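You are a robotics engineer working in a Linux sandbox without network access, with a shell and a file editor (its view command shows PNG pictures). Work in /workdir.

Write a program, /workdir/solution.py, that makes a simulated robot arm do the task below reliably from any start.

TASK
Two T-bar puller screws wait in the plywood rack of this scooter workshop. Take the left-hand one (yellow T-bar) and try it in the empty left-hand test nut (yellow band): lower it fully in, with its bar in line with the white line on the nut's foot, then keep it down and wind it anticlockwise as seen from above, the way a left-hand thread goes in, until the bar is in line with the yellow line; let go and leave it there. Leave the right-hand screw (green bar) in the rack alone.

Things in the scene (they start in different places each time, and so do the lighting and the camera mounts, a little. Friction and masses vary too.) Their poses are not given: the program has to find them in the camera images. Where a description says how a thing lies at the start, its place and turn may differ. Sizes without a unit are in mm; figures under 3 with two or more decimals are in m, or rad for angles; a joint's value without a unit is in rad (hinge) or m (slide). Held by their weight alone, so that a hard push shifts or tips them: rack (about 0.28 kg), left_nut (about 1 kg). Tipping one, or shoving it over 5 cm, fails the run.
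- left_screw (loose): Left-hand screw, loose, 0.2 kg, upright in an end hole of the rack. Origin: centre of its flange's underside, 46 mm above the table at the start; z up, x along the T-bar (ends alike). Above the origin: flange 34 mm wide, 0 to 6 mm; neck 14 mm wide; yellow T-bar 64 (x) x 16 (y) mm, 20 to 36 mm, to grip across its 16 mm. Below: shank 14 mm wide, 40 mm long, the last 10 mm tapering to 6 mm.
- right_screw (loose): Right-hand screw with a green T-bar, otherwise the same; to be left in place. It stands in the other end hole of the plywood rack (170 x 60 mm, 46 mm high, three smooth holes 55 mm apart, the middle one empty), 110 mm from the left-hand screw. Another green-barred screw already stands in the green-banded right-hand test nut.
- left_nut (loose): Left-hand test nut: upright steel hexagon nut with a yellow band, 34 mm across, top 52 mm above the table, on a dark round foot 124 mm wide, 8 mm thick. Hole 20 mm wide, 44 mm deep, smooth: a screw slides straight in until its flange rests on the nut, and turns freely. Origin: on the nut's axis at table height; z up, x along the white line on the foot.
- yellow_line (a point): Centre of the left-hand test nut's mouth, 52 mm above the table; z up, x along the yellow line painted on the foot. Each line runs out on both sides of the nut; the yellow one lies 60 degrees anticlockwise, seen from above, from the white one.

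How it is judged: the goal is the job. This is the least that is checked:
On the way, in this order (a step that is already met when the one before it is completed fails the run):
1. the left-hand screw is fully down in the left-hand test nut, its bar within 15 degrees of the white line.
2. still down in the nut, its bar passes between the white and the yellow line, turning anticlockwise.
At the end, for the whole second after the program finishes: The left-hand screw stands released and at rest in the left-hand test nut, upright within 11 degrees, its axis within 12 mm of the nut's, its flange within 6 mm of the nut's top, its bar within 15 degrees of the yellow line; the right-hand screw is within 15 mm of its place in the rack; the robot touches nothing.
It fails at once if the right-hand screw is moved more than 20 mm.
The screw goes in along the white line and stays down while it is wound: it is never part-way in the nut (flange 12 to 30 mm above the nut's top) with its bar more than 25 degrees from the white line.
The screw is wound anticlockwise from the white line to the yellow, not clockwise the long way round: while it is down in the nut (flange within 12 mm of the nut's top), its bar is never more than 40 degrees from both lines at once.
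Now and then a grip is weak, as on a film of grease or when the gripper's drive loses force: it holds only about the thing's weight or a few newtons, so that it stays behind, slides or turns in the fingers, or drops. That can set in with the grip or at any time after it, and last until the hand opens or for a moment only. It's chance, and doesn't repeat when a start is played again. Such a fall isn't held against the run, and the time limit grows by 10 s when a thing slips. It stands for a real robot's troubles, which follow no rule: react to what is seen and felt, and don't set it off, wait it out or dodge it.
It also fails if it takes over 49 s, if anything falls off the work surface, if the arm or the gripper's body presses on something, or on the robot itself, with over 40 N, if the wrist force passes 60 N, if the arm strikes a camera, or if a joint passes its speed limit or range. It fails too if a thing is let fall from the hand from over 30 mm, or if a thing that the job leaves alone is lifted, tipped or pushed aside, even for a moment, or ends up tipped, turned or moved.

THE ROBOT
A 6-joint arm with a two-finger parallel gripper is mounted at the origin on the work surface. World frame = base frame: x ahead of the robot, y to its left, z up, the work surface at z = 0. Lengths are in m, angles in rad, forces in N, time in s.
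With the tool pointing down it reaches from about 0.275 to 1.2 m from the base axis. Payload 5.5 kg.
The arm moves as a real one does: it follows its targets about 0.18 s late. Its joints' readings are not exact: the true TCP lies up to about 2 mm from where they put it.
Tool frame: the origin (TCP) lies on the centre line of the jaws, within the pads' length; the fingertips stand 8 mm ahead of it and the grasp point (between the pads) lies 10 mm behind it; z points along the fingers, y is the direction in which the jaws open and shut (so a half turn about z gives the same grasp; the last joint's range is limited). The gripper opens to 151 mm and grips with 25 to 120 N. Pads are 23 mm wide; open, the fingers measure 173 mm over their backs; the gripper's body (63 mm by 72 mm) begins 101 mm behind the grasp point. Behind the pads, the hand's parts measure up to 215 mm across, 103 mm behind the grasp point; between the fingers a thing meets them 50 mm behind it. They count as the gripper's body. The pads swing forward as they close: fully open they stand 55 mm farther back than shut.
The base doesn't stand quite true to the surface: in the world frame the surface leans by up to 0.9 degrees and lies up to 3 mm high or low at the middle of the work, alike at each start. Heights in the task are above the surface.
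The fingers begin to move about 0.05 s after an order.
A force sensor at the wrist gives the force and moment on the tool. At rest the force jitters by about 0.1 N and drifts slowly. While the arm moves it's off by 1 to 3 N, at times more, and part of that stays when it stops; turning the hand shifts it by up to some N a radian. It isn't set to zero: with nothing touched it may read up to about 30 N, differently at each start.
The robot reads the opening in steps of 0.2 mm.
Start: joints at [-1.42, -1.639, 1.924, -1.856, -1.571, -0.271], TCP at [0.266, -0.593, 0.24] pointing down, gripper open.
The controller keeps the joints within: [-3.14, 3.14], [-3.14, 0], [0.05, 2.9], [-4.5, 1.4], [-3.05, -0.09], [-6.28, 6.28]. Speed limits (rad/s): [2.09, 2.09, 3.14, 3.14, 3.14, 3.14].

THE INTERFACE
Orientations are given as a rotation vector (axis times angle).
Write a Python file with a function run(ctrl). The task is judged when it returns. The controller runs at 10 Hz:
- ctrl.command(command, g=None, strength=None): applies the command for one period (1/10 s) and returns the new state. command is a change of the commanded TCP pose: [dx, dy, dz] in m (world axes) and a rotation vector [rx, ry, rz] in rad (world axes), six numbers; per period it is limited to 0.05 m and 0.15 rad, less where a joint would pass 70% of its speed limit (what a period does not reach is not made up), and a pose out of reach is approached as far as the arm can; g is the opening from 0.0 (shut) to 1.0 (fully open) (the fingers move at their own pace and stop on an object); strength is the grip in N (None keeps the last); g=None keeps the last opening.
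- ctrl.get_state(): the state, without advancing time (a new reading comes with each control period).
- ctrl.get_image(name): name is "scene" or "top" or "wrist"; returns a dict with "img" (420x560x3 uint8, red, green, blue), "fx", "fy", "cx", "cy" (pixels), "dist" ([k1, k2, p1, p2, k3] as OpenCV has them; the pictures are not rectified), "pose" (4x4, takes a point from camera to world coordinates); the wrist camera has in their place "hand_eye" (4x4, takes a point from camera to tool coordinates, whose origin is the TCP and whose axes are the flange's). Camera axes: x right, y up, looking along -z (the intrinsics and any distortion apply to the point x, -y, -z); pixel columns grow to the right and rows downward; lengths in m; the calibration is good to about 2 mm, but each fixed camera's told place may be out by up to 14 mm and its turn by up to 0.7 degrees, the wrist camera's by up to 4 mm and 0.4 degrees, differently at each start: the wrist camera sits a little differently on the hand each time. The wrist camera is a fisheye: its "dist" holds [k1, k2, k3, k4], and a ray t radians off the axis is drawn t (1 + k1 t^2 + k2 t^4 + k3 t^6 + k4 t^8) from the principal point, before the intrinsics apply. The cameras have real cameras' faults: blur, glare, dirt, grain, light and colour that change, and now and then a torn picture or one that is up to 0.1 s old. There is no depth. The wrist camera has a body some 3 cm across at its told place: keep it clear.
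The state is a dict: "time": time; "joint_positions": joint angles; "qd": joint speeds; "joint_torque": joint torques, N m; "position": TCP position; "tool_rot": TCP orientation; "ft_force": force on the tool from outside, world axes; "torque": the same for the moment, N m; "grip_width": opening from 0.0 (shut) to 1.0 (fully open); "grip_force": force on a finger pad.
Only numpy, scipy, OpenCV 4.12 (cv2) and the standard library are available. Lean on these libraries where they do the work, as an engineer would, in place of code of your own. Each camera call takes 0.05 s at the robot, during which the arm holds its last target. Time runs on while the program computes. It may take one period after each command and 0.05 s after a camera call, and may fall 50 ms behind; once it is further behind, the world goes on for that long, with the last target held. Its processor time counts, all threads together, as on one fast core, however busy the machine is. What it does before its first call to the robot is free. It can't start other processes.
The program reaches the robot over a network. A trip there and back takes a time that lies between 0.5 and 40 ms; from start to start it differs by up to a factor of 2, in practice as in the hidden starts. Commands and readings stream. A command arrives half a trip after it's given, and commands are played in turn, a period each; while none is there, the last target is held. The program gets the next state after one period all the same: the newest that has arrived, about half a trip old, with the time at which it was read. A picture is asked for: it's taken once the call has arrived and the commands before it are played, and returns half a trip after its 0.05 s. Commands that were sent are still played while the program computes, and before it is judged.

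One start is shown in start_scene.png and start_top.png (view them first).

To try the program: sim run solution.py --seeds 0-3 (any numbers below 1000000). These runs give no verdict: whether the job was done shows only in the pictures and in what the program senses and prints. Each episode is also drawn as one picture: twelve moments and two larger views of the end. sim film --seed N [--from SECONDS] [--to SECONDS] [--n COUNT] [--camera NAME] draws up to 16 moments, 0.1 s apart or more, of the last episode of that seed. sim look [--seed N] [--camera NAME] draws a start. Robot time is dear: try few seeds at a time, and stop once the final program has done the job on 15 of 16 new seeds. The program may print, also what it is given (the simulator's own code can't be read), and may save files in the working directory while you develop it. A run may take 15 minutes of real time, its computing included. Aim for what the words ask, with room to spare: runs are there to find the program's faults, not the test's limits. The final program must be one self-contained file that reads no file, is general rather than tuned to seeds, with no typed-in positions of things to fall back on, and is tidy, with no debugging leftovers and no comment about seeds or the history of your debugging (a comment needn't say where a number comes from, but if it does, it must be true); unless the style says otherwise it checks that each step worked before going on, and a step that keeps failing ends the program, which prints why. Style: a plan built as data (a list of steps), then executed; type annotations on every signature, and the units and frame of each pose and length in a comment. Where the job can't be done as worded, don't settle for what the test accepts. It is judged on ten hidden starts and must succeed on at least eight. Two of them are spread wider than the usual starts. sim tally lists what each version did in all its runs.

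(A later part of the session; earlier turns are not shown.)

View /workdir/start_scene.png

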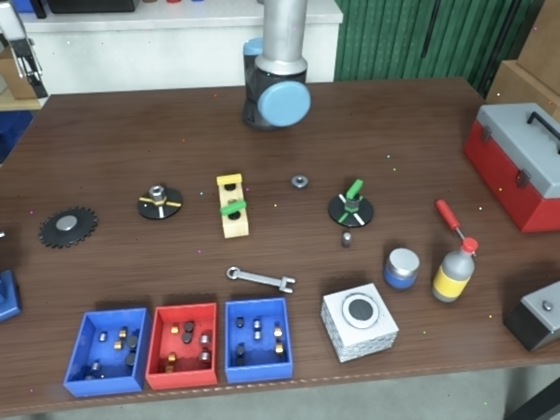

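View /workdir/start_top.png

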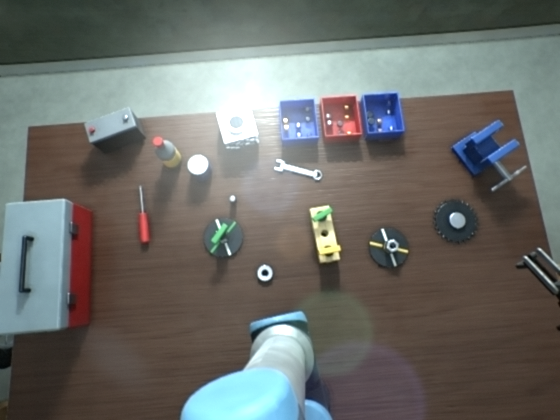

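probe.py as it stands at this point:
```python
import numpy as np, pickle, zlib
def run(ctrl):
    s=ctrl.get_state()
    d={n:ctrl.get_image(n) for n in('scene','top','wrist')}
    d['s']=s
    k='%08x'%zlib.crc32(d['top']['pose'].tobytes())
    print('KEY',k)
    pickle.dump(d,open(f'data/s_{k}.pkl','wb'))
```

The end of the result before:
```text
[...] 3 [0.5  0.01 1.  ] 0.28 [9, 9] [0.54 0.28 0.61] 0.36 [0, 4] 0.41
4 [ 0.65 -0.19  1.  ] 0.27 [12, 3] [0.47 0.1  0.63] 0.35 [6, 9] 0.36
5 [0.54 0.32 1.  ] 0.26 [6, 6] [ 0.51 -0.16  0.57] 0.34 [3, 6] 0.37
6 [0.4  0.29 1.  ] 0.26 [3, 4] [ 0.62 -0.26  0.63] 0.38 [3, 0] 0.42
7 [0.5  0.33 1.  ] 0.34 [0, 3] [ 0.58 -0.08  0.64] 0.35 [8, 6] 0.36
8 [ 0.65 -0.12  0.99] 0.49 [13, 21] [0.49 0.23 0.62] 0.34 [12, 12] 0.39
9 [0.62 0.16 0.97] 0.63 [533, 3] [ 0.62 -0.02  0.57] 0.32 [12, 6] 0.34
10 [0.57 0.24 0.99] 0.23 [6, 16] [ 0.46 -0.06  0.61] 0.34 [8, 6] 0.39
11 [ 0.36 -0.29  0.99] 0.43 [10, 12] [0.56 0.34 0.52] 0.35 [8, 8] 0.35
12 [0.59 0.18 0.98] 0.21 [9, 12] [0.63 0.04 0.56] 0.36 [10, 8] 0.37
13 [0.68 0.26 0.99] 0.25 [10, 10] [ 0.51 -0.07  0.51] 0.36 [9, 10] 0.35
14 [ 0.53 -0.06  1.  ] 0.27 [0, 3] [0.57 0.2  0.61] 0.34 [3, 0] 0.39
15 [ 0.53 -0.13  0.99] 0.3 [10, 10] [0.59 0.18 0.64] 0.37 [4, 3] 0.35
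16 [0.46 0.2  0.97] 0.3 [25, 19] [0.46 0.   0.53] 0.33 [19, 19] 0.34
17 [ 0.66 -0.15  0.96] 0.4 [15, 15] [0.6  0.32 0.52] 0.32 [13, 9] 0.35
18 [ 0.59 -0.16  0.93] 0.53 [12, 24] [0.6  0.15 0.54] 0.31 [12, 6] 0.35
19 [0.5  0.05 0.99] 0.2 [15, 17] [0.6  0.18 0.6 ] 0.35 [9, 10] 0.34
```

```bash
cd /workdir; sed '/^if __name__/,$d' coarse.py > probe.py; cat >> probe.py <<'E'
import zlib
from scipy.spatial.transform import Rotation as R
def run(ctrl):
    s=ctrl.get_state(); d={n:ctrl.get_image(n) for n in('scene','top')}
    k='%08x'%zlib.crc32(d['top']['pose'].tobytes()); print('KEY',k)
    ps,pn=[peaks([f(d[n]) for n in d])[0,:2] for f in(screw,nut)]
    cur=[s['position'].copy(),R.from_rotvec(s['tool_rot'])]; V=[]
    def go(p,yaw,g=None):
        r=R.from_euler('z',yaw)*R.from_euler('x',np.pi); dp=np.array(p)-cur[0]; dr=(r*cur[1].inv()).as_rotvec()
        n=int(max(np.linalg.norm(dp)/.028,np.linalg.norm(dr)/.09,5))+1
        u=np.diff((1-np.cos(np.linspace(0,np.pi,n+1)))/2)
        for w in u: ctrl.command(np.r_[dp,dr]*w,g)
        cur[:]=[np.array(p),r]; e=[]
        for _ in range(5): s=ctrl.command(np.zeros(6)); e.append(round(1e3*np.linalg.norm(s['position']-p),2))
        print(s['time'],e,s['grip_width'],s['ft_force'].round(1)); c=ctrl.get_image('wrist'); c['s']=s; V.append(c)
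    go([pn[0],pn[1]+.1,.11],-1.55); go([*pn,.11],-1.55); go([*pn,.11],1.55)
    go([ps[0],ps[1]-.08,.12],1.55); go([*ps,.12],1.55); go([*ps,.12],1.55,.3); go([*ps,.12],1.55,.1)
    pickle.dump(dict(V=V,ps=ps,pn=pn),open(f'data/s_{k}.pkl','wb'))
E
sim run probe.py --seeds 8-11 > o.txt; head -14 o.txt; python3 - <<'E'
import re,os,pickle,cv2,numpy as np
I=[]
for s,k in re.findall(r'seed (\d+):.*?KEY (\w+)',open('o.txt').read(),re.S):
    os.rename(f'data/s_{k}.pkl',f'data/w{int(s):02d}.pkl'); V=pickle.load(open(f'data/w{int(s):02d}.pkl','rb'))['V']
    I.append(np.hstack([V[i]['img'][...,::-1] for i in ((0,2,4) if int(s)%2 else (1,3,6))])); print(V[0]['hand_eye'][:3].round(4),V[0]['fx'])
cv2.imwrite('m.png',np.vstack(I))
E
```

View /workdir/m.png

```text
seed 8: ran (16.9 s, 0.32 s of it while the program computed)
  peaks (forces smoothed over 0.04 s; joint_speed as a share of its limit): {'wrist_N': 1.53, 'joint_speed': 0.52}
  printed:
    KEY 40c7c9b2
    4.45 [np.float64(4.21), np.float64(1.54), np.float64(0.53), np.float64(0.16), np.float64(0.09)] 0.9998938992042441 [-0.7  1.7 12.3]
    5.625 [np.float64(11.69), np.float64(4.31), np.float64(1.5), np.float64(0.51), np.float64(0.18)] 0.9998938992042441 [-0.5  2.1 12.1]
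    9.7083 [np.float64(0.05), np.float64(0.05), np.float64(0.03), np.float64(0.06), np.float64(0.02)] 0.9998938992042441 [ 3.2  4.6 12.2]
    11.9833 [np.float64(8.14), np.float64(2.9), np.float64(1.02), np.float64(0.38), np.float64(0.13)] 0.9998938992042441 [ 3.4  4.4 12.4]
    13.1583 [np.float64(9.32), np.float64(3.4), np.float64(1.17), np.float64(0.38), np.float64(0.11)] 0.9998938992042441 [ 3.6  4.4 12.2]
    14.3417 [np.float64(0.05), np.float64(0.08), np.float64(0.02), np.float64(0.03), np.float64(0.06)] 0.2993103448275862 [ 3.7  4.4 12.1]
    15.5167 [np.float64(0.01), np.float64(0.03), np.float64(0.04), np.float64(0.06), np.float64(0.05)] 0.10031830238726791 [ 3.4  4.2 12. ]
seed 9: ran (15.0 s, 0.31 s of it while the program computed)
  peaks (forces smoothed over 0.04 s; joint_speed as a share of its limit): {'wrist_N': 1.59, 'joint_speed': 0.44}
  printed:
[[ 5.000e-04  9.529e-01  3.032e-01  8.050e-02]
 [ 1.000e+00 -9.000e-04  1.200e-03  6.100e-03]
 [ 1.400e-03  3.032e-01 -9.529e-01 -2.153e-01]] 366.8875
[[ 5.000e-04  9.529e-01  3.032e-01  8.050e-02]
 [ 1.000e+00 -9.000e-04  1.200e-03  6.100e-03]
 [ 1.400e-03  3.032e-01 -9.529e-01 -2.153e-01]] 366.8875
[[ 5.000e-04  9.529e-01  3.032e-01  8.050e-02]
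 [ 1.000e+00 -9.000e-04  1.200e-03  6.100e-03]
 [ 1.400e-03  3.032e-01 -9.529e-01 -2.153e-01]] 366.8875
[[ 5.000e-04  9.529e-01  3.032e-01  8.050e-02]
 [ 1.000e+00 -9.000e-04  1.200e-03  6.100e-03]
 [ 1.400e-03  3.032e-01 -9.529e-01 -2.153e-01]] 366.8875
```

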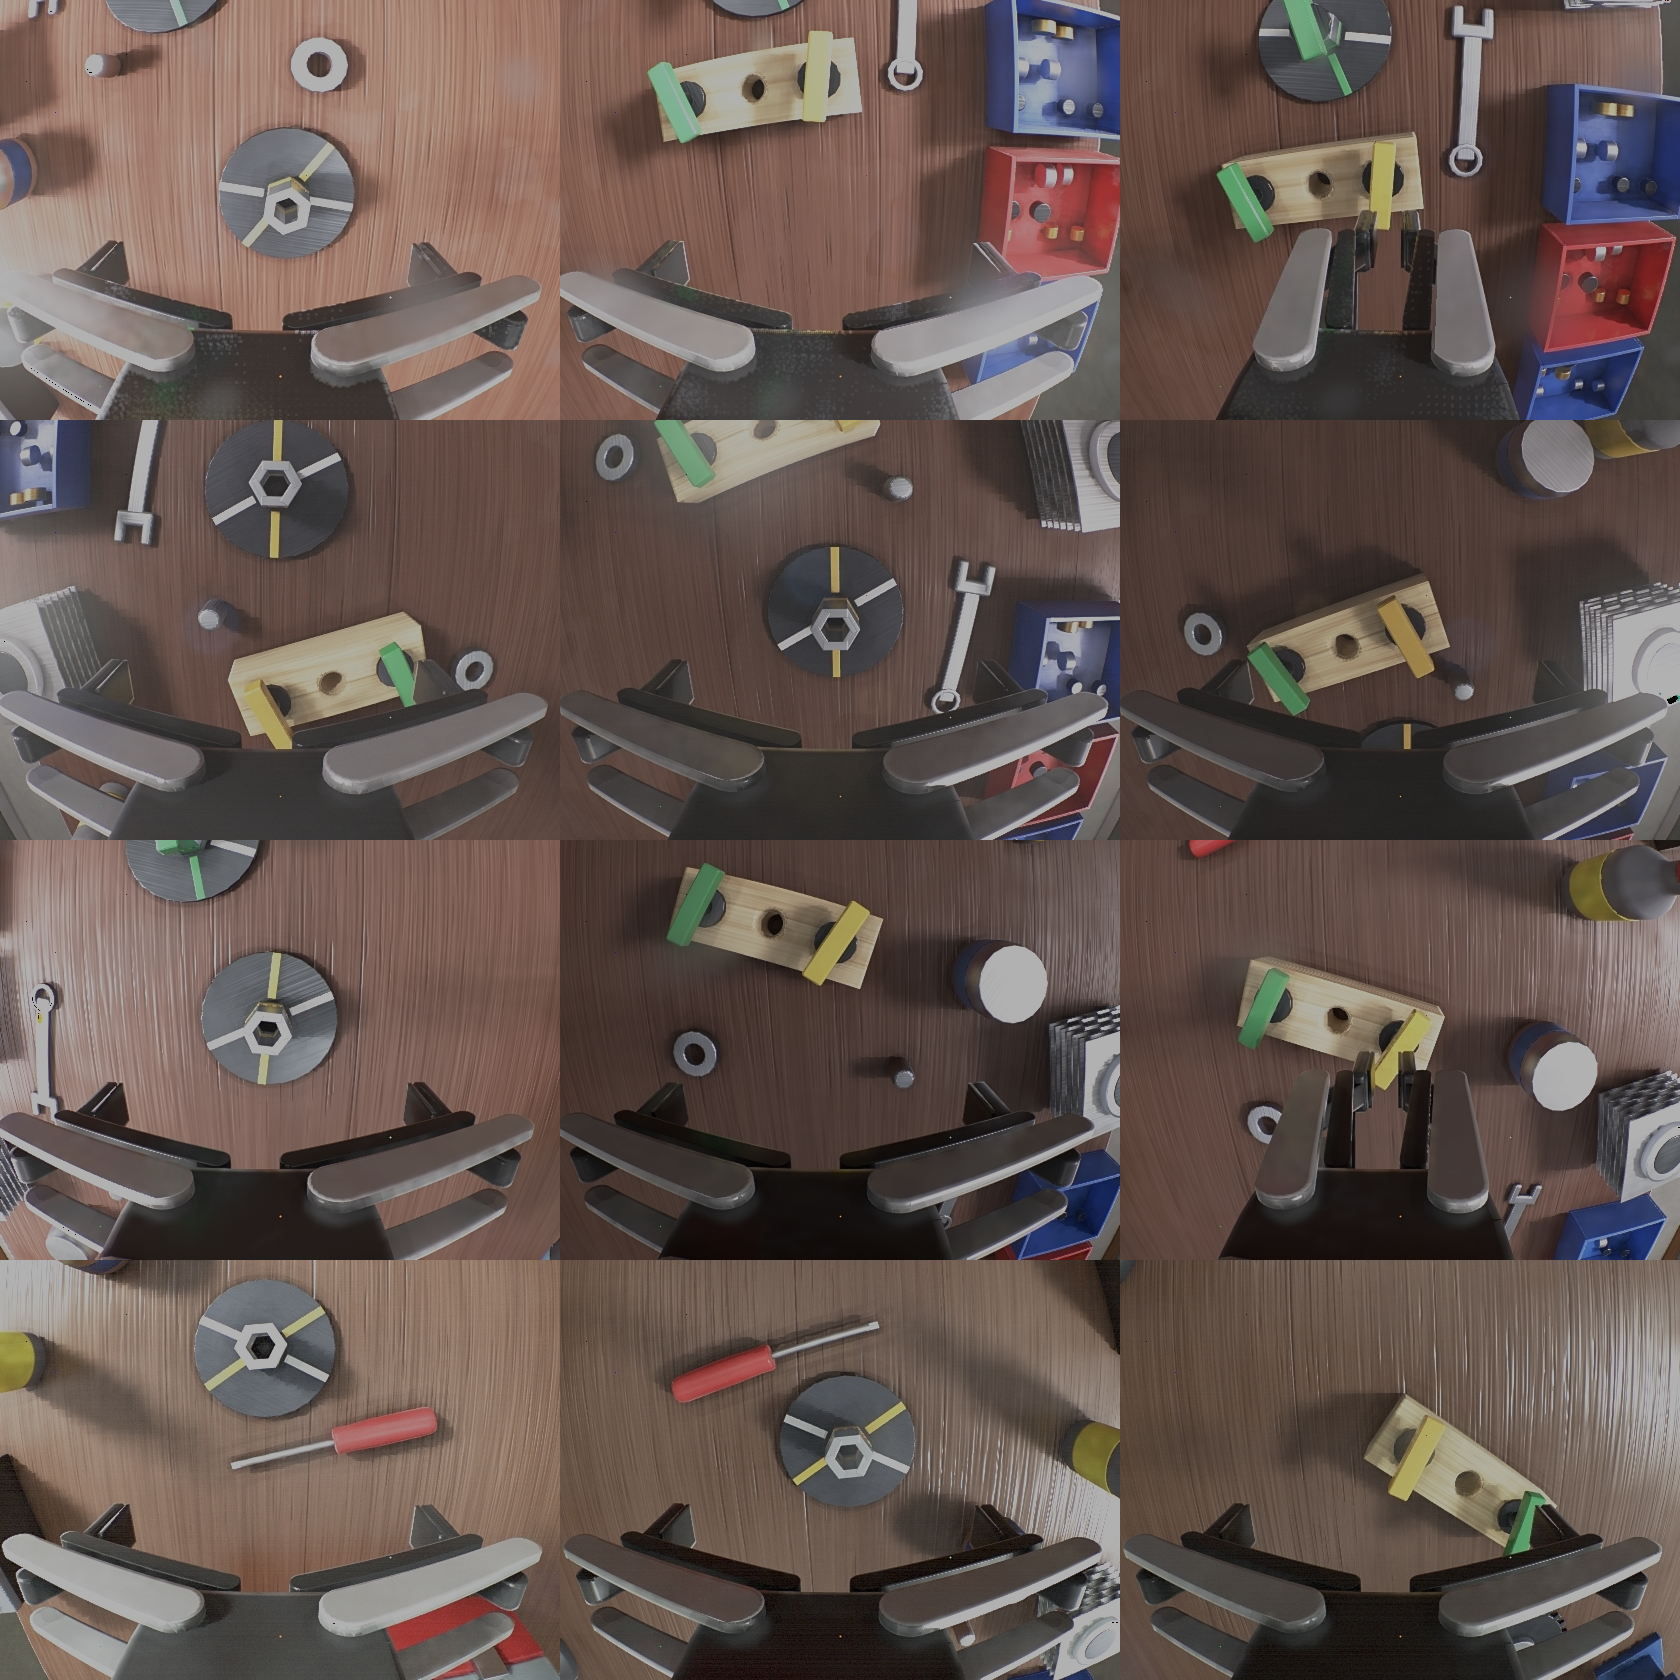

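```bash
cd /workdir; cat > v2.py <<'E'
import pickle,cv2,numpy as np
from scipy.spatial.transform import Rotation as R
def pose(c):
    T=np.eye(4);T[:3,:3]=R.from_rotvec(c['s']['tool_rot']).as_matrix();T[:3,3]=c['s']['position'];return T@c['hand_eye']
def proj(c,P):
    T=np.linalg.inv(pose(c)); p=(P@T[:3,:3].T+T[:3,3])*[1,-1,-1]
    r=np.hypot(p[...,0],p[...,1]);t=np.arctan2(r,p[...,2]);d=t*(1+c['dist'][0]*t*t)/r
    return (p[...,:2]*d[...,None]*[c['fx'],c['fy']]+[c['cx'],c['cy']]).astype('f4')
O=[]
for s in range(8,12):
    d=pickle.load(open(f'data/w{s:02d}.pkl','rb'));I=[]
    for i,p,z in((0,d['pn'],.008),(2,d['pn'],.008),(3,d['ps'],.082),(4,d['ps'],.082)):
        g=np.arange(-200,200)*(.0004 if i<3 else .00025);X,Y=np.meshgrid(p[0]+g,p[1]-g)
        c=d['V'][i];I.append(cv2.remap(c['img'],proj(c,np.stack([X,Y,X*0+z],-1)),None,2)[...,::-1])
    O.append(np.hstack(I))
cv2.imwrite('m.png',np.vstack(O))
E
python3 v2.py
```

View /workdir/m.png

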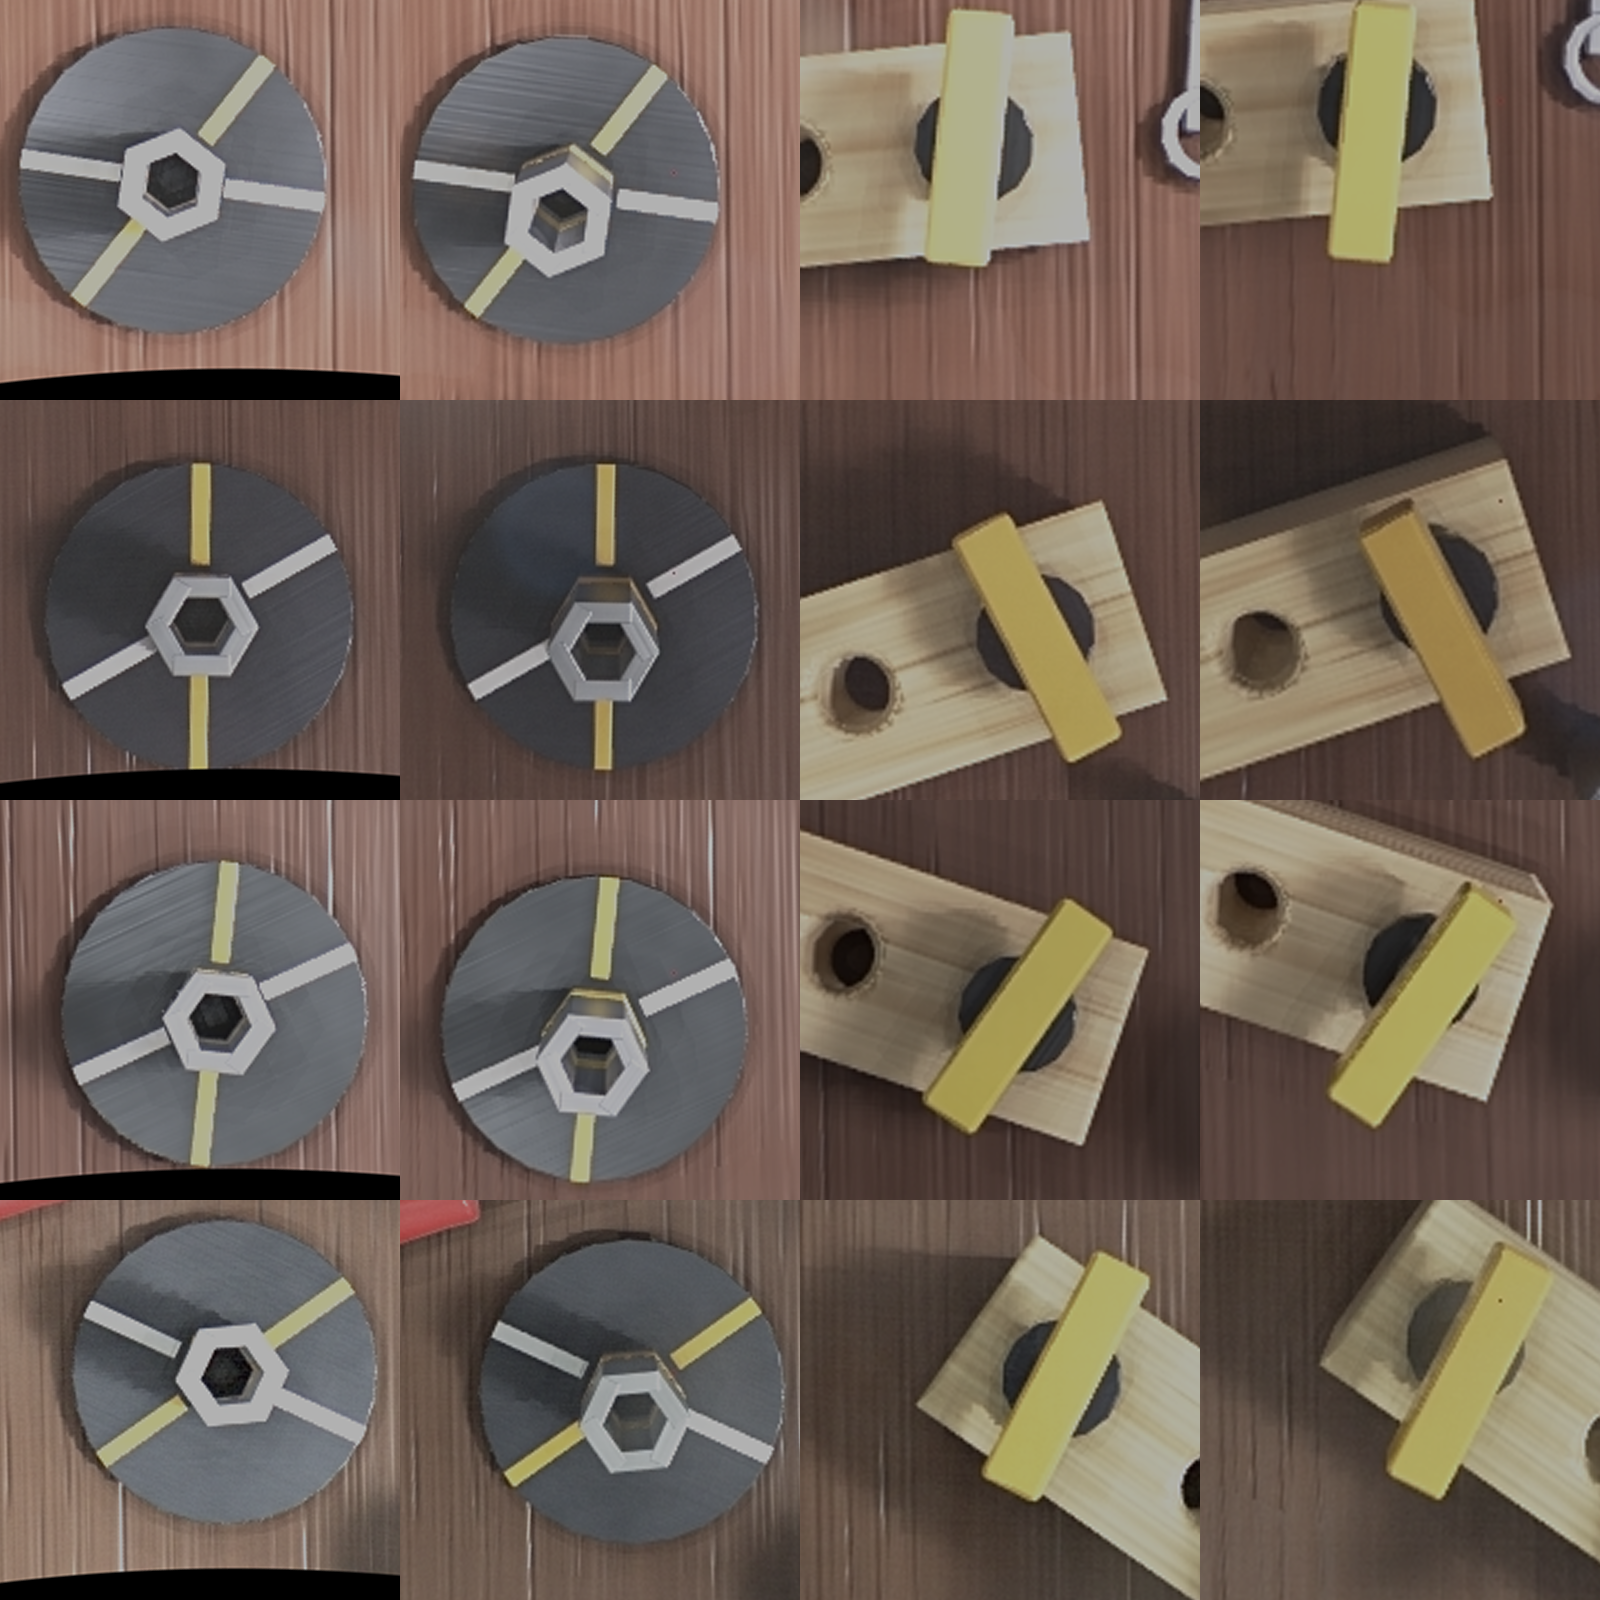

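```bash
cd /workdir; cat > solution.py <<'E'
"""Put the left-hand T-bar screw into its test nut and wind it from the white line to the yellow.

Lengths are in m, angles in rad, forces in N and times in s unless a comment says otherwise.
A pose is a 4x4 matrix that takes points from a thing's own frame to the frame named with it.
  world: the robot's base; x ahead, y left, z up.
  tool:  origin at the TCP; z along the fingers, y the way the jaws move, the camera on the +x side.
  screw: origin at the centre of the flange's underside; z towards the bar, x along the bar.
  nut:   origin on its axis at table height; z up, x along the white line.
"""
from dataclasses import dataclass, field, replace
from itertools import product
from typing import Any, Callable, Optional, Sequence

import cv2
import numpy as np
from scipy.optimize import least_squares
from scipy.spatial.transform import Rotation

Array = np.ndarray

# The screw (m, screw frame).
BAR_HALF = np.array([0.032, 0.008, 0.008])
BAR_Z = 0.028
SHANK_LENGTH = 0.040
# The nut (m and rad, nut frame).
FOOT_TOP = 0.008
NUT_TOP = 0.052
NUT_HALF_WIDTH = 0.017
HOLE_HALF_WIDTH = 0.010
LINE_HALF_WIDTH = 0.0035
WIND_ANGLE = np.pi / 3
# The rack (m): its top above the table, and the distance between its two screws.
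RACK_TOP = 0.046
SCREW_SPACING = 0.110
# The gripper: openings between the pads (m) and grip force (N).
FULL_OPENING = 0.151
JAW_MARGIN = 0.026
GRIP_FORCE = 40.0
# Motion: the control period (s) and the TCP's peak speeds (m/s, rad/s).
PERIOD = 0.1
TRAVEL_SPEED = 0.45
CARRY_SPEED = 0.30
NEAR_SPEED = 0.12
TURN_SPEED = 1.4
# TCP heights above the table (m).
LOOK_HEIGHT = 0.115
# Height of the flange above the table (m) at which the shank clears the other screws.
CARRY_HEIGHT = 0.145


class StepFailed(Exception):
    """A step's check showed that it did not work."""


# ---------------------------------------------------------------- geometry

def pose_of(position: Sequence[float] = (0, 0, 0), rotvec: Sequence[float] = (0, 0, 0)) -> Array:
    """The pose with this position (m) and rotation vector (rad), both in the parent frame."""
    pose = np.eye(4)
    pose[:3, :3] = Rotation.from_rotvec(rotvec).as_matrix()
    pose[:3, 3] = position
    return pose


def transform(pose: Array, points: Array) -> Array:
    """Points (m, the pose's own frame) in the pose's parent frame."""
    return points @ pose[:3, :3].T + pose[:3, 3]


def difference(start: Array, end: Array) -> Array:
    """Shift (m) and rotation vector (rad) from one pose to another, in their parent's axes."""
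    turn = Rotation.from_matrix(end[:3, :3] @ start[:3, :3].T)
    return np.r_[end[:3, 3] - start[:3, 3], turn.as_rotvec()]


def displaced(pose: Array, change: Array) -> Array:
    """The pose after a shift (m) and a turn about its origin (rad), in its parent's axes."""
    result = pose_of(rotvec=change[3:]) @ pose
    result[:3, 3] = pose[:3, 3] + change[:3]
    return result


def raised(pose: Array, height: float) -> Array:
    """A world pose moved up by a height (m)."""
    return pose_of((0, 0, height)) @ pose


def yaw_of(pose: Array) -> float:
    """Heading (rad) of a pose's x axis about its parent's z axis."""
    return float(np.arctan2(pose[1, 0], pose[0, 0]))


def line_angle(angle: float) -> float:
    """An angle between undirected lines (rad), brought within a quarter turn of zero."""
    return (angle + np.pi / 2) % np.pi - np.pi / 2


def pointing_down(xy: Array, z: float, yaw: float) -> Array:
    """World pose of the tool pointing down at a place (m) with its x axis at a heading (rad)."""
    return pose_of((*xy, z), (0, 0, yaw)) @ pose_of(rotvec=(np.pi, 0, 0))


# ---------------------------------------------------------------- pictures

@dataclass(frozen=True)
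class View:
    """A picture with what is needed to project world points into it."""
    shot: dict      # as returned by ctrl.get_image
    carrier: Array  # world pose of what carries the camera: the tool, or the world itself (m)
    mount: Array    # pose of the camera in the carrier's frame (m)

    @property
    def camera(self) -> Array:
        """World pose of the camera (m)."""
        return self.carrier @ self.mount

    def project(self, points: Array) -> Array:
        """Pixels (column, row) of world points (m)."""
        shot = self.shot
        rays = transform(np.linalg.inv(self.camera), points).reshape(-1, 1, 3) * (1, -1, -1)
        matrix = np.array([[shot["fx"], 0, shot["cx"]], [0, shot["fy"], shot["cy"]], [0, 0, 1]])
        lens = cv2.fisheye if "hand_eye" in shot else cv2
        pixels, _ = lens.projectPoints(rays, np.zeros(3), np.zeros(3), matrix, np.array(shot["dist"], float))
        return pixels.reshape(*points.shape[:-1], 2)

    def sample(self, pixels: Array) -> Array:
        """Colours (red, green, blue) at a 2-D array of pixels."""
        return cv2.remap(self.shot["img"].astype(np.float32), pixels.astype(np.float32), None,
                         cv2.INTER_LINEAR, borderMode=cv2.BORDER_REPLICATE)

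    def flatten(self, grid: Array, z: float) -> Array:
        """The picture redrawn on a grid of world x, y (m) at a world height z (m)."""
        return self.sample(self.project(np.dstack([grid, np.full(grid.shape[:2], z)])))


def make_grid(centre: Sequence[float], half_size: Sequence[float], cell: float) -> Array:
    """Grid of x, y (m, the centre's frame); x grows with the column and y with the row."""
    axes = [c + cell * np.arange(-round(h / cell), round(h / cell) + 1) for c, h in zip(centre, half_size)]
    return np.dstack(np.meshgrid(*axes))


def ring(outer: float, cell: float, inner: float = 0.0) -> Array:
    """Mask of the grid cells that lie between two radii (m)."""
    radius = np.linalg.norm(make_grid((0, 0), (outer, outer), cell), axis=2)
    return ((radius >= inner) & (radius <= outer)).astype(np.uint8)


def yellowness(colours: Array) -> Array:
    """How purely yellow colours are, whatever the light: about 0.35 on the bar and 0.12 on plywood."""
    red, green, blue = np.moveaxis(colours, -1, 0)
    return (np.minimum(red, green) - blue) / (green + blue + 20)


def lightness(colours: Array) -> Array:
    """Log brightness without blue, so that white and yellow paint look alike."""
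    return 0.3 * np.log(colours[..., 0] + colours[..., 1] + 150)


# ---------------------------------------------------------------- finding things roughly

def match_nut(view: View, grid: Array, cell: float) -> tuple[Array, Array]:
    """Per grid cell: likeness to the painted foot, and the best world heading (rad) of its white line."""
    def features(colours: Array) -> Array:
        red, green, blue = cv2.split(colours.astype(np.float32))
        return cv2.merge([red, 1.5 * (red - blue), 2 * (green - red)])

    picture = features(view.flatten(grid, FOOT_TOP))
    patch = make_grid((0, 0), (0.042, 0.042), cell)  # m, from the nut's axis; fits within the foot
    headings = np.arange(0, np.pi, np.pi / 18)
    scores = []
    for heading in headings:
        template = np.full((*patch.shape[:2], 3), 50.0)
        for angle, paint in ((heading, (220, 220, 220)), (heading + WIND_ANGLE, (220, 190, 70))):
            across = np.abs(patch @ (-np.sin(angle), np.cos(angle)))
            cover = np.clip(0.5 + (LINE_HALF_WIDTH - across) / cell, 0, 1)[..., None]
            template += cover * (paint - template)
        template[np.linalg.norm(patch, axis=2) < NUT_HALF_WIDTH] = (100, 100, 90)
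        template = features(cv2.GaussianBlur(template, (0, 0), 0.7))
        scores.append(np.pad(cv2.matchTemplate(picture, template, cv2.TM_CCOEFF_NORMED), len(patch) // 2))
    return np.max(scores, axis=0), headings[np.argmax(scores, axis=0)]


def match_racked_screw(view: View, grid: Array, cell: float) -> Array:
    """Per grid cell: likeness (0 to 1) to a yellow bar with a green one a rack's length away."""
    red, green, blue = cv2.split(cv2.GaussianBlur(view.flatten(grid, RACK_TOP + BAR_Z), (0, 0), 1))
    yellow_bars, green_bars = (
        cv2.morphologyEx(np.maximum(tint, 0), cv2.MORPH_OPEN, ring(0.8 * BAR_HALF[1], cell))
        for tint in (np.minimum(red, green) - blue, green - np.maximum(red, blue)))
    partner = cv2.dilate(green_bars, ring(SCREW_SPACING + cell, cell, SCREW_SPACING - cell))
    score = cv2.GaussianBlur(yellow_bars, (0, 0), 2) * np.sqrt(partner)
    return score / max(score.max(), 1.0)


def best_places(scores: Sequence[Array], grid: Array, cell: float) -> list[Array]:
    """The three places (world x, y in m) on which the fixed cameras' scores agree best."""
    camera_error, separation = 0.02, 0.09  # m, on the table
    total = sum(cv2.GaussianBlur(cv2.dilate(s, ring(camera_error, cell)), (0, 0), 3) for s in scores)
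    places = []
    for _ in range(3):
        places.append(grid[np.unravel_index(total.argmax(), total.shape)])
        total[np.linalg.norm(grid - places[-1], axis=2) < separation] = -np.inf
    return places


def match_bar(views: Sequence[View], xy: Array, heights: Sequence[float]) -> Array:
    """Rough world pose (m) of the centre of a level yellow bar near xy, at one of some world heights (m)."""
    cell = 0.002  # m
    grid = make_grid(xy, (0.1, 0.1), cell)
    patch = make_grid((0, 0), (0.04, 0.04), cell)
    layers = [np.min([yellowness(view.flatten(grid, z)) for view in views], axis=0) for z in heights]
    found = []
    for heading in np.arange(0, np.pi, np.pi / 18):
        local = np.abs(patch @ pose_of(rotvec=(0, 0, heading))[:2, :2])
        outside = (local - BAR_HALF[:2]).max(axis=2)  # m beyond the bar's outline
        core, border = outside < 0, (outside > 0.002) & (outside < 0.008)
        kernel = (core / core.sum() - border / border.sum()).astype(np.float32)
        for z, layer in zip(heights, layers):
            _, score, _, (column, row) = cv2.minMaxLoc(cv2.filter2D(layer, -1, kernel))
            found.append((score, (*grid[row, column], z), heading))
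    _, position, heading = max(found)
    return pose_of(position, (0, 0, heading))


# ---------------------------------------------------------------- fitting things exactly

@dataclass(frozen=True)
class Edges:
    """Points on a model's edges, and where one picture shows them."""
    points: Array   # m, the thing's frame
    pixels: Array
    normals: Array  # unit vectors in the picture, across the edges
    clear: Array    # whether each edge has enough contrast to count

    def misfit(self, view: View, pose: Array) -> Array:
        """Distances (pixels) across the edges, were the thing at this world pose (m)."""
        offsets = view.project(transform(pose, self.points)) - self.pixels
        return (offsets * self.normals).sum(axis=1) * self.clear

    def support(self, view: View, pose: Array) -> float:
        """Share of the edge points that the picture shows where this world pose (m) puts them."""
        return float(np.mean(self.clear & (np.abs(self.misfit(view, pose)) < 1.5)))


def find_edges(view: View, pose: Array, segments: Array, shade: Callable[[Array], Array], reach: int) -> Edges:
    """Search `reach` pixels to each side of segments (m, the thing's frame) whose left side has more shade."""
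    spacing = 0.002  # m between edge points
    points, tangents = [], []
    for start, end in segments:
        length = np.linalg.norm(end - start)
        for share in np.linspace(0, 1, round(length / spacing) + 1)[1:-1]:
            points.append(start + share * (end - start))
            tangents.append((end - start) * spacing / length)
    points = np.array(points)
    pixels = view.project(transform(pose, points))
    normals = (view.project(transform(pose, points + tangents)) - pixels)[:, ::-1] * (-1, 1)
    normals /= np.linalg.norm(normals, axis=1, keepdims=True)
    offsets = np.arange(-reach - 1, reach + 1.1, 0.25)
    profiles = shade(view.sample(pixels[:, None] + offsets[:, None] * normals[:, None]))
    contrast = cv2.blur(profiles[:, :-8] - profiles[:, 8:], (5, 1))
    found = offsets[4:-4][contrast.argmax(axis=1)]
    return Edges(points, pixels + found[:, None] * normals, normals, contrast.max(axis=1) > 0.025)


def nut_segments() -> Array:
    """Sides of the painted lines and rims of the nut's top (m, nut frame), the lighter side on the left."""
    inner, outer = 0.030, 0.060  # m from the axis: the part of a line that the nut never hides
    line = [[(inner, -LINE_HALF_WIDTH, FOOT_TOP), (outer, -LINE_HALF_WIDTH, FOOT_TOP)],
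            [(outer, LINE_HALF_WIDTH, FOOT_TOP), (inner, LINE_HALF_WIDTH, FOOT_TOP)]]
    flat = [[(x, -y * np.tan(np.pi / 6), NUT_TOP), (x, y * np.tan(np.pi / 6), NUT_TOP)]
            for x, y in ((NUT_HALF_WIDTH, NUT_HALF_WIDTH), (HOLE_HALF_WIDTH, -HOLE_HALF_WIDTH))]
    parts = [(line, angle) for angle in (0, WIND_ANGLE, np.pi, np.pi + WIND_ANGLE)]
    parts += [(flat, side * np.pi / 3) for side in range(6)]
    return np.concatenate([transform(pose_of(rotvec=(0, 0, angle)), np.array(part)) for part, angle in parts])


def bar_segments(view: View, screw: Array) -> Array:
    """Outline of the bar (m, screw frame) of a screw at a world pose, running anticlockwise in a view."""
    corners = np.array(list(product((-1, 1), repeat=3))) * BAR_HALF + (0, 0, BAR_Z)
    pixels = view.project(transform(screw, corners)).astype(np.float32)
    outline = corners[cv2.convexHull(pixels, clockwise=True, returnPoints=False).ravel()]
    return np.stack([outline, np.roll(outline, -1, axis=0)], axis=1)


def fit_nut(views: Sequence[View], guess: Array) -> tuple[Array, Array, float]:
    """The nut's world pose, the wrist camera's pose in the tool frame (m), and the worst view's support.

    Views with the hand turned differently tell an error in the camera's mount from the nut's place.
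    """
    # Expected errors (m, rad): the nut's in world axes, then the mount's in tool axes.
    spread = np.array([0.02, 0.02, 0.01, 0.005, 0.005, 0.2, 0.002, 0.002, 0.0005, 0.002, 0.002, 0.002])
    segments = nut_segments()

    def unpack(x: Array) -> tuple[Array, list[View]]:
        mount = displaced(views[0].mount, (x * spread)[6:])
        return displaced(guess, (x * spread)[:6]), [replace(view, mount=mount) for view in views]

    def residuals(x: Array) -> Array:
        nut, adjusted = unpack(x)
        return np.concatenate([e.misfit(view, nut) for e, view in zip(edges, adjusted)] + [x])

    x = np.zeros(12)
    nut, adjusted = unpack(x)
    for reach in (14, 6, 3):
        edges = [find_edges(view, nut, segments, lightness, reach) for view in adjusted]
        x = least_squares(residuals, x, loss="soft_l1", f_scale=0.5, ftol=1e-3).x
        nut, adjusted = unpack(x)
    return nut, adjusted[0].mount, min(e.support(view, nut) for e, view in zip(edges, adjusted))


def fit_screw(views: Sequence[View], guess: Array, spread: Sequence[float]) -> tuple[Array, float]:
    """The screw's world pose (m) from its bar's outline, and the worst view's support.

    `spread` is the guess's expected error: a shift (m) and a turn about the bar's centre (rad), in screw axes.
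    """
    def unpack(x: Array) -> Array:
        change = x * spread
        return guess @ pose_of(change[:3] + (0, 0, BAR_Z), change[3:]) @ pose_of((0, 0, -BAR_Z))

    def residuals(x: Array) -> Array:
        screw = unpack(x)
        return np.concatenate([e.misfit(view, screw) for e, view in zip(edges, views)] + [x])

    x, screw = np.zeros(6), guess
    for reach in (10, 5, 4):
        edges = [find_edges(view, screw, bar_segments(view, screw), yellowness, reach) for view in views]
        x = least_squares(residuals, x, loss="soft_l1", ftol=1e-3).x
        screw = unpack(x)
    return screw, min(e.support(view, screw) for e, view in zip(edges, views))
E
cat > t1.py <<'E'
from solution import *
import pickle,time
np.set_printoptions(precision=2,suppress=True,linewidth=200)
def draw(v,pose,seg,half=80):
    px=v.project(transform(pose,seg)); c=px.reshape(-1,2).mean(0); k=160/half
    im=cv2.warpAffine(v.shot['img'][...,::-1].copy(),np.array([[k,0,160-k*c[0]],[0,k,160-k*c[1]]]),(320,320),flags=2)
    for a,b in ((px-c)*k+160): cv2.line(im,tuple((a*16).astype(int)),tuple((b*16).astype(int)),(0,0,255),1,16,4)
    return im
if __name__=='__main__':
  O=[]
  for s in range(8,12):
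    d=pickle.load(open(f'data/w{s:02d}.pkl','rb'))
    V=[View(c,pose_of(c['s']['position'],c['s']['tool_rot']),c['hand_eye']) for c in d['V']]
    t=time.process_time();g=make_grid(d['pn'],(.11,.11),.002);sc,h=match_nut(V[1],g,.002);i=np.unravel_index(sc.argmax(),sc.shape)
    nut,m,q=fit_nut(V[:3],pose_of((*g[i],0),(0,0,h[i])));print(s,sc.max(),nut[:3,3]*1e3,np.degrees(yaw_of(nut)),difference(V[0].mount,m)*1e3,q,time.process_time()-t)
    V=[replace(v,mount=m) for v in V];t=time.process_time()
    for vs in (V[3:4],V[4:5],V[3:5]):
        b=match_bar(vs,d['ps'],[.074])@pose_of((0,0,-BAR_Z));sw,q=fit_screw(vs,b,[.01,.01,.01,0,0,.2]);print('  ',sw[:3,3]*1e3,np.degrees(yaw_of(sw)),q,time.process_time()-t)
    O.append(np.hstack([draw(v,nut,nut_segments()) for v in V[:3]]+[draw(v,sw,bar_segments(v,sw),55) for v in V[3:5]]))
  cv2.imwrite('m.png',np.vstack(O))
E
OPENBLAS_NUM_THREADS=1 python3 t1.py
```

View /workdir/m.png

```text
8 0.47853777 [480.35 239.93  -0.24] 171.43871177672054 [ 1.11  1.59 -0.    0.15  2.77  5.3 ] 0.9438775510204082 0.10017769500000001
   [644.17 -98.78  43.95] 84.19216685337528 0.5444444444444444 0.029810294000000015
   [645.92 -99.2   47.26] 84.28630517011011 0.5777777777777777 0.05952776799999998
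   [645.05 -99.13  47.61] 84.25755407580328 0.5444444444444444 0.09729617200000001
9 0.63327783 [622.02 -27.8   -1.08] 28.730905462108122 [ 0.16 -0.61 -0.   -0.03 -0.23 12.06] 0.9336734693877551 0.10382393999999995
   [624.37 153.14  54.84] 116.62581934900156 0.9605263157894737 0.029828964000000013
   [624.98 151.92  44.89] 117.19037759508085 0.8888888888888888 0.059361679
   [624.67 152.85  47.52] 116.82516894909769 0.7555555555555555 0.09411229900000007
10 0.36069345 [464.02 -72.01  -2.78] 23.494068876132754 [ 3.07  3.34 -0.01 -3.65  0.51 13.39] 0.9285714285714286 0.1341361550000001
   [579.91 242.23  52.31] 54.174566633403266 0.868421052631579 0.029158624000000022
   [579.64 239.25  37.05] 54.252228820206454 0.7888888888888889 0.05920784800000001
   [579.77 242.1   45.53] 54.406120706593796 0.7222222222222222 0.09429303900000008
11 0.43412012 [570.17 342.74  -3.85] 154.6902771121547 [ 3.16 -0.72 -0.01  1.17  3.76  8.67] 0.9540816326530612 0.10869214500000002
   [ 369.74 -280.84   52.82] 61.81590620765701 0.7368421052631579 0.02876378299999982
   [ 371.16 -283.5    40.91] 61.92319604886514 0.6888888888888889 0.05672301499999999
   [ 370.42 -280.72   49.81] 62.52598881401658 0.5131578947368421 0.09144877499999993
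```

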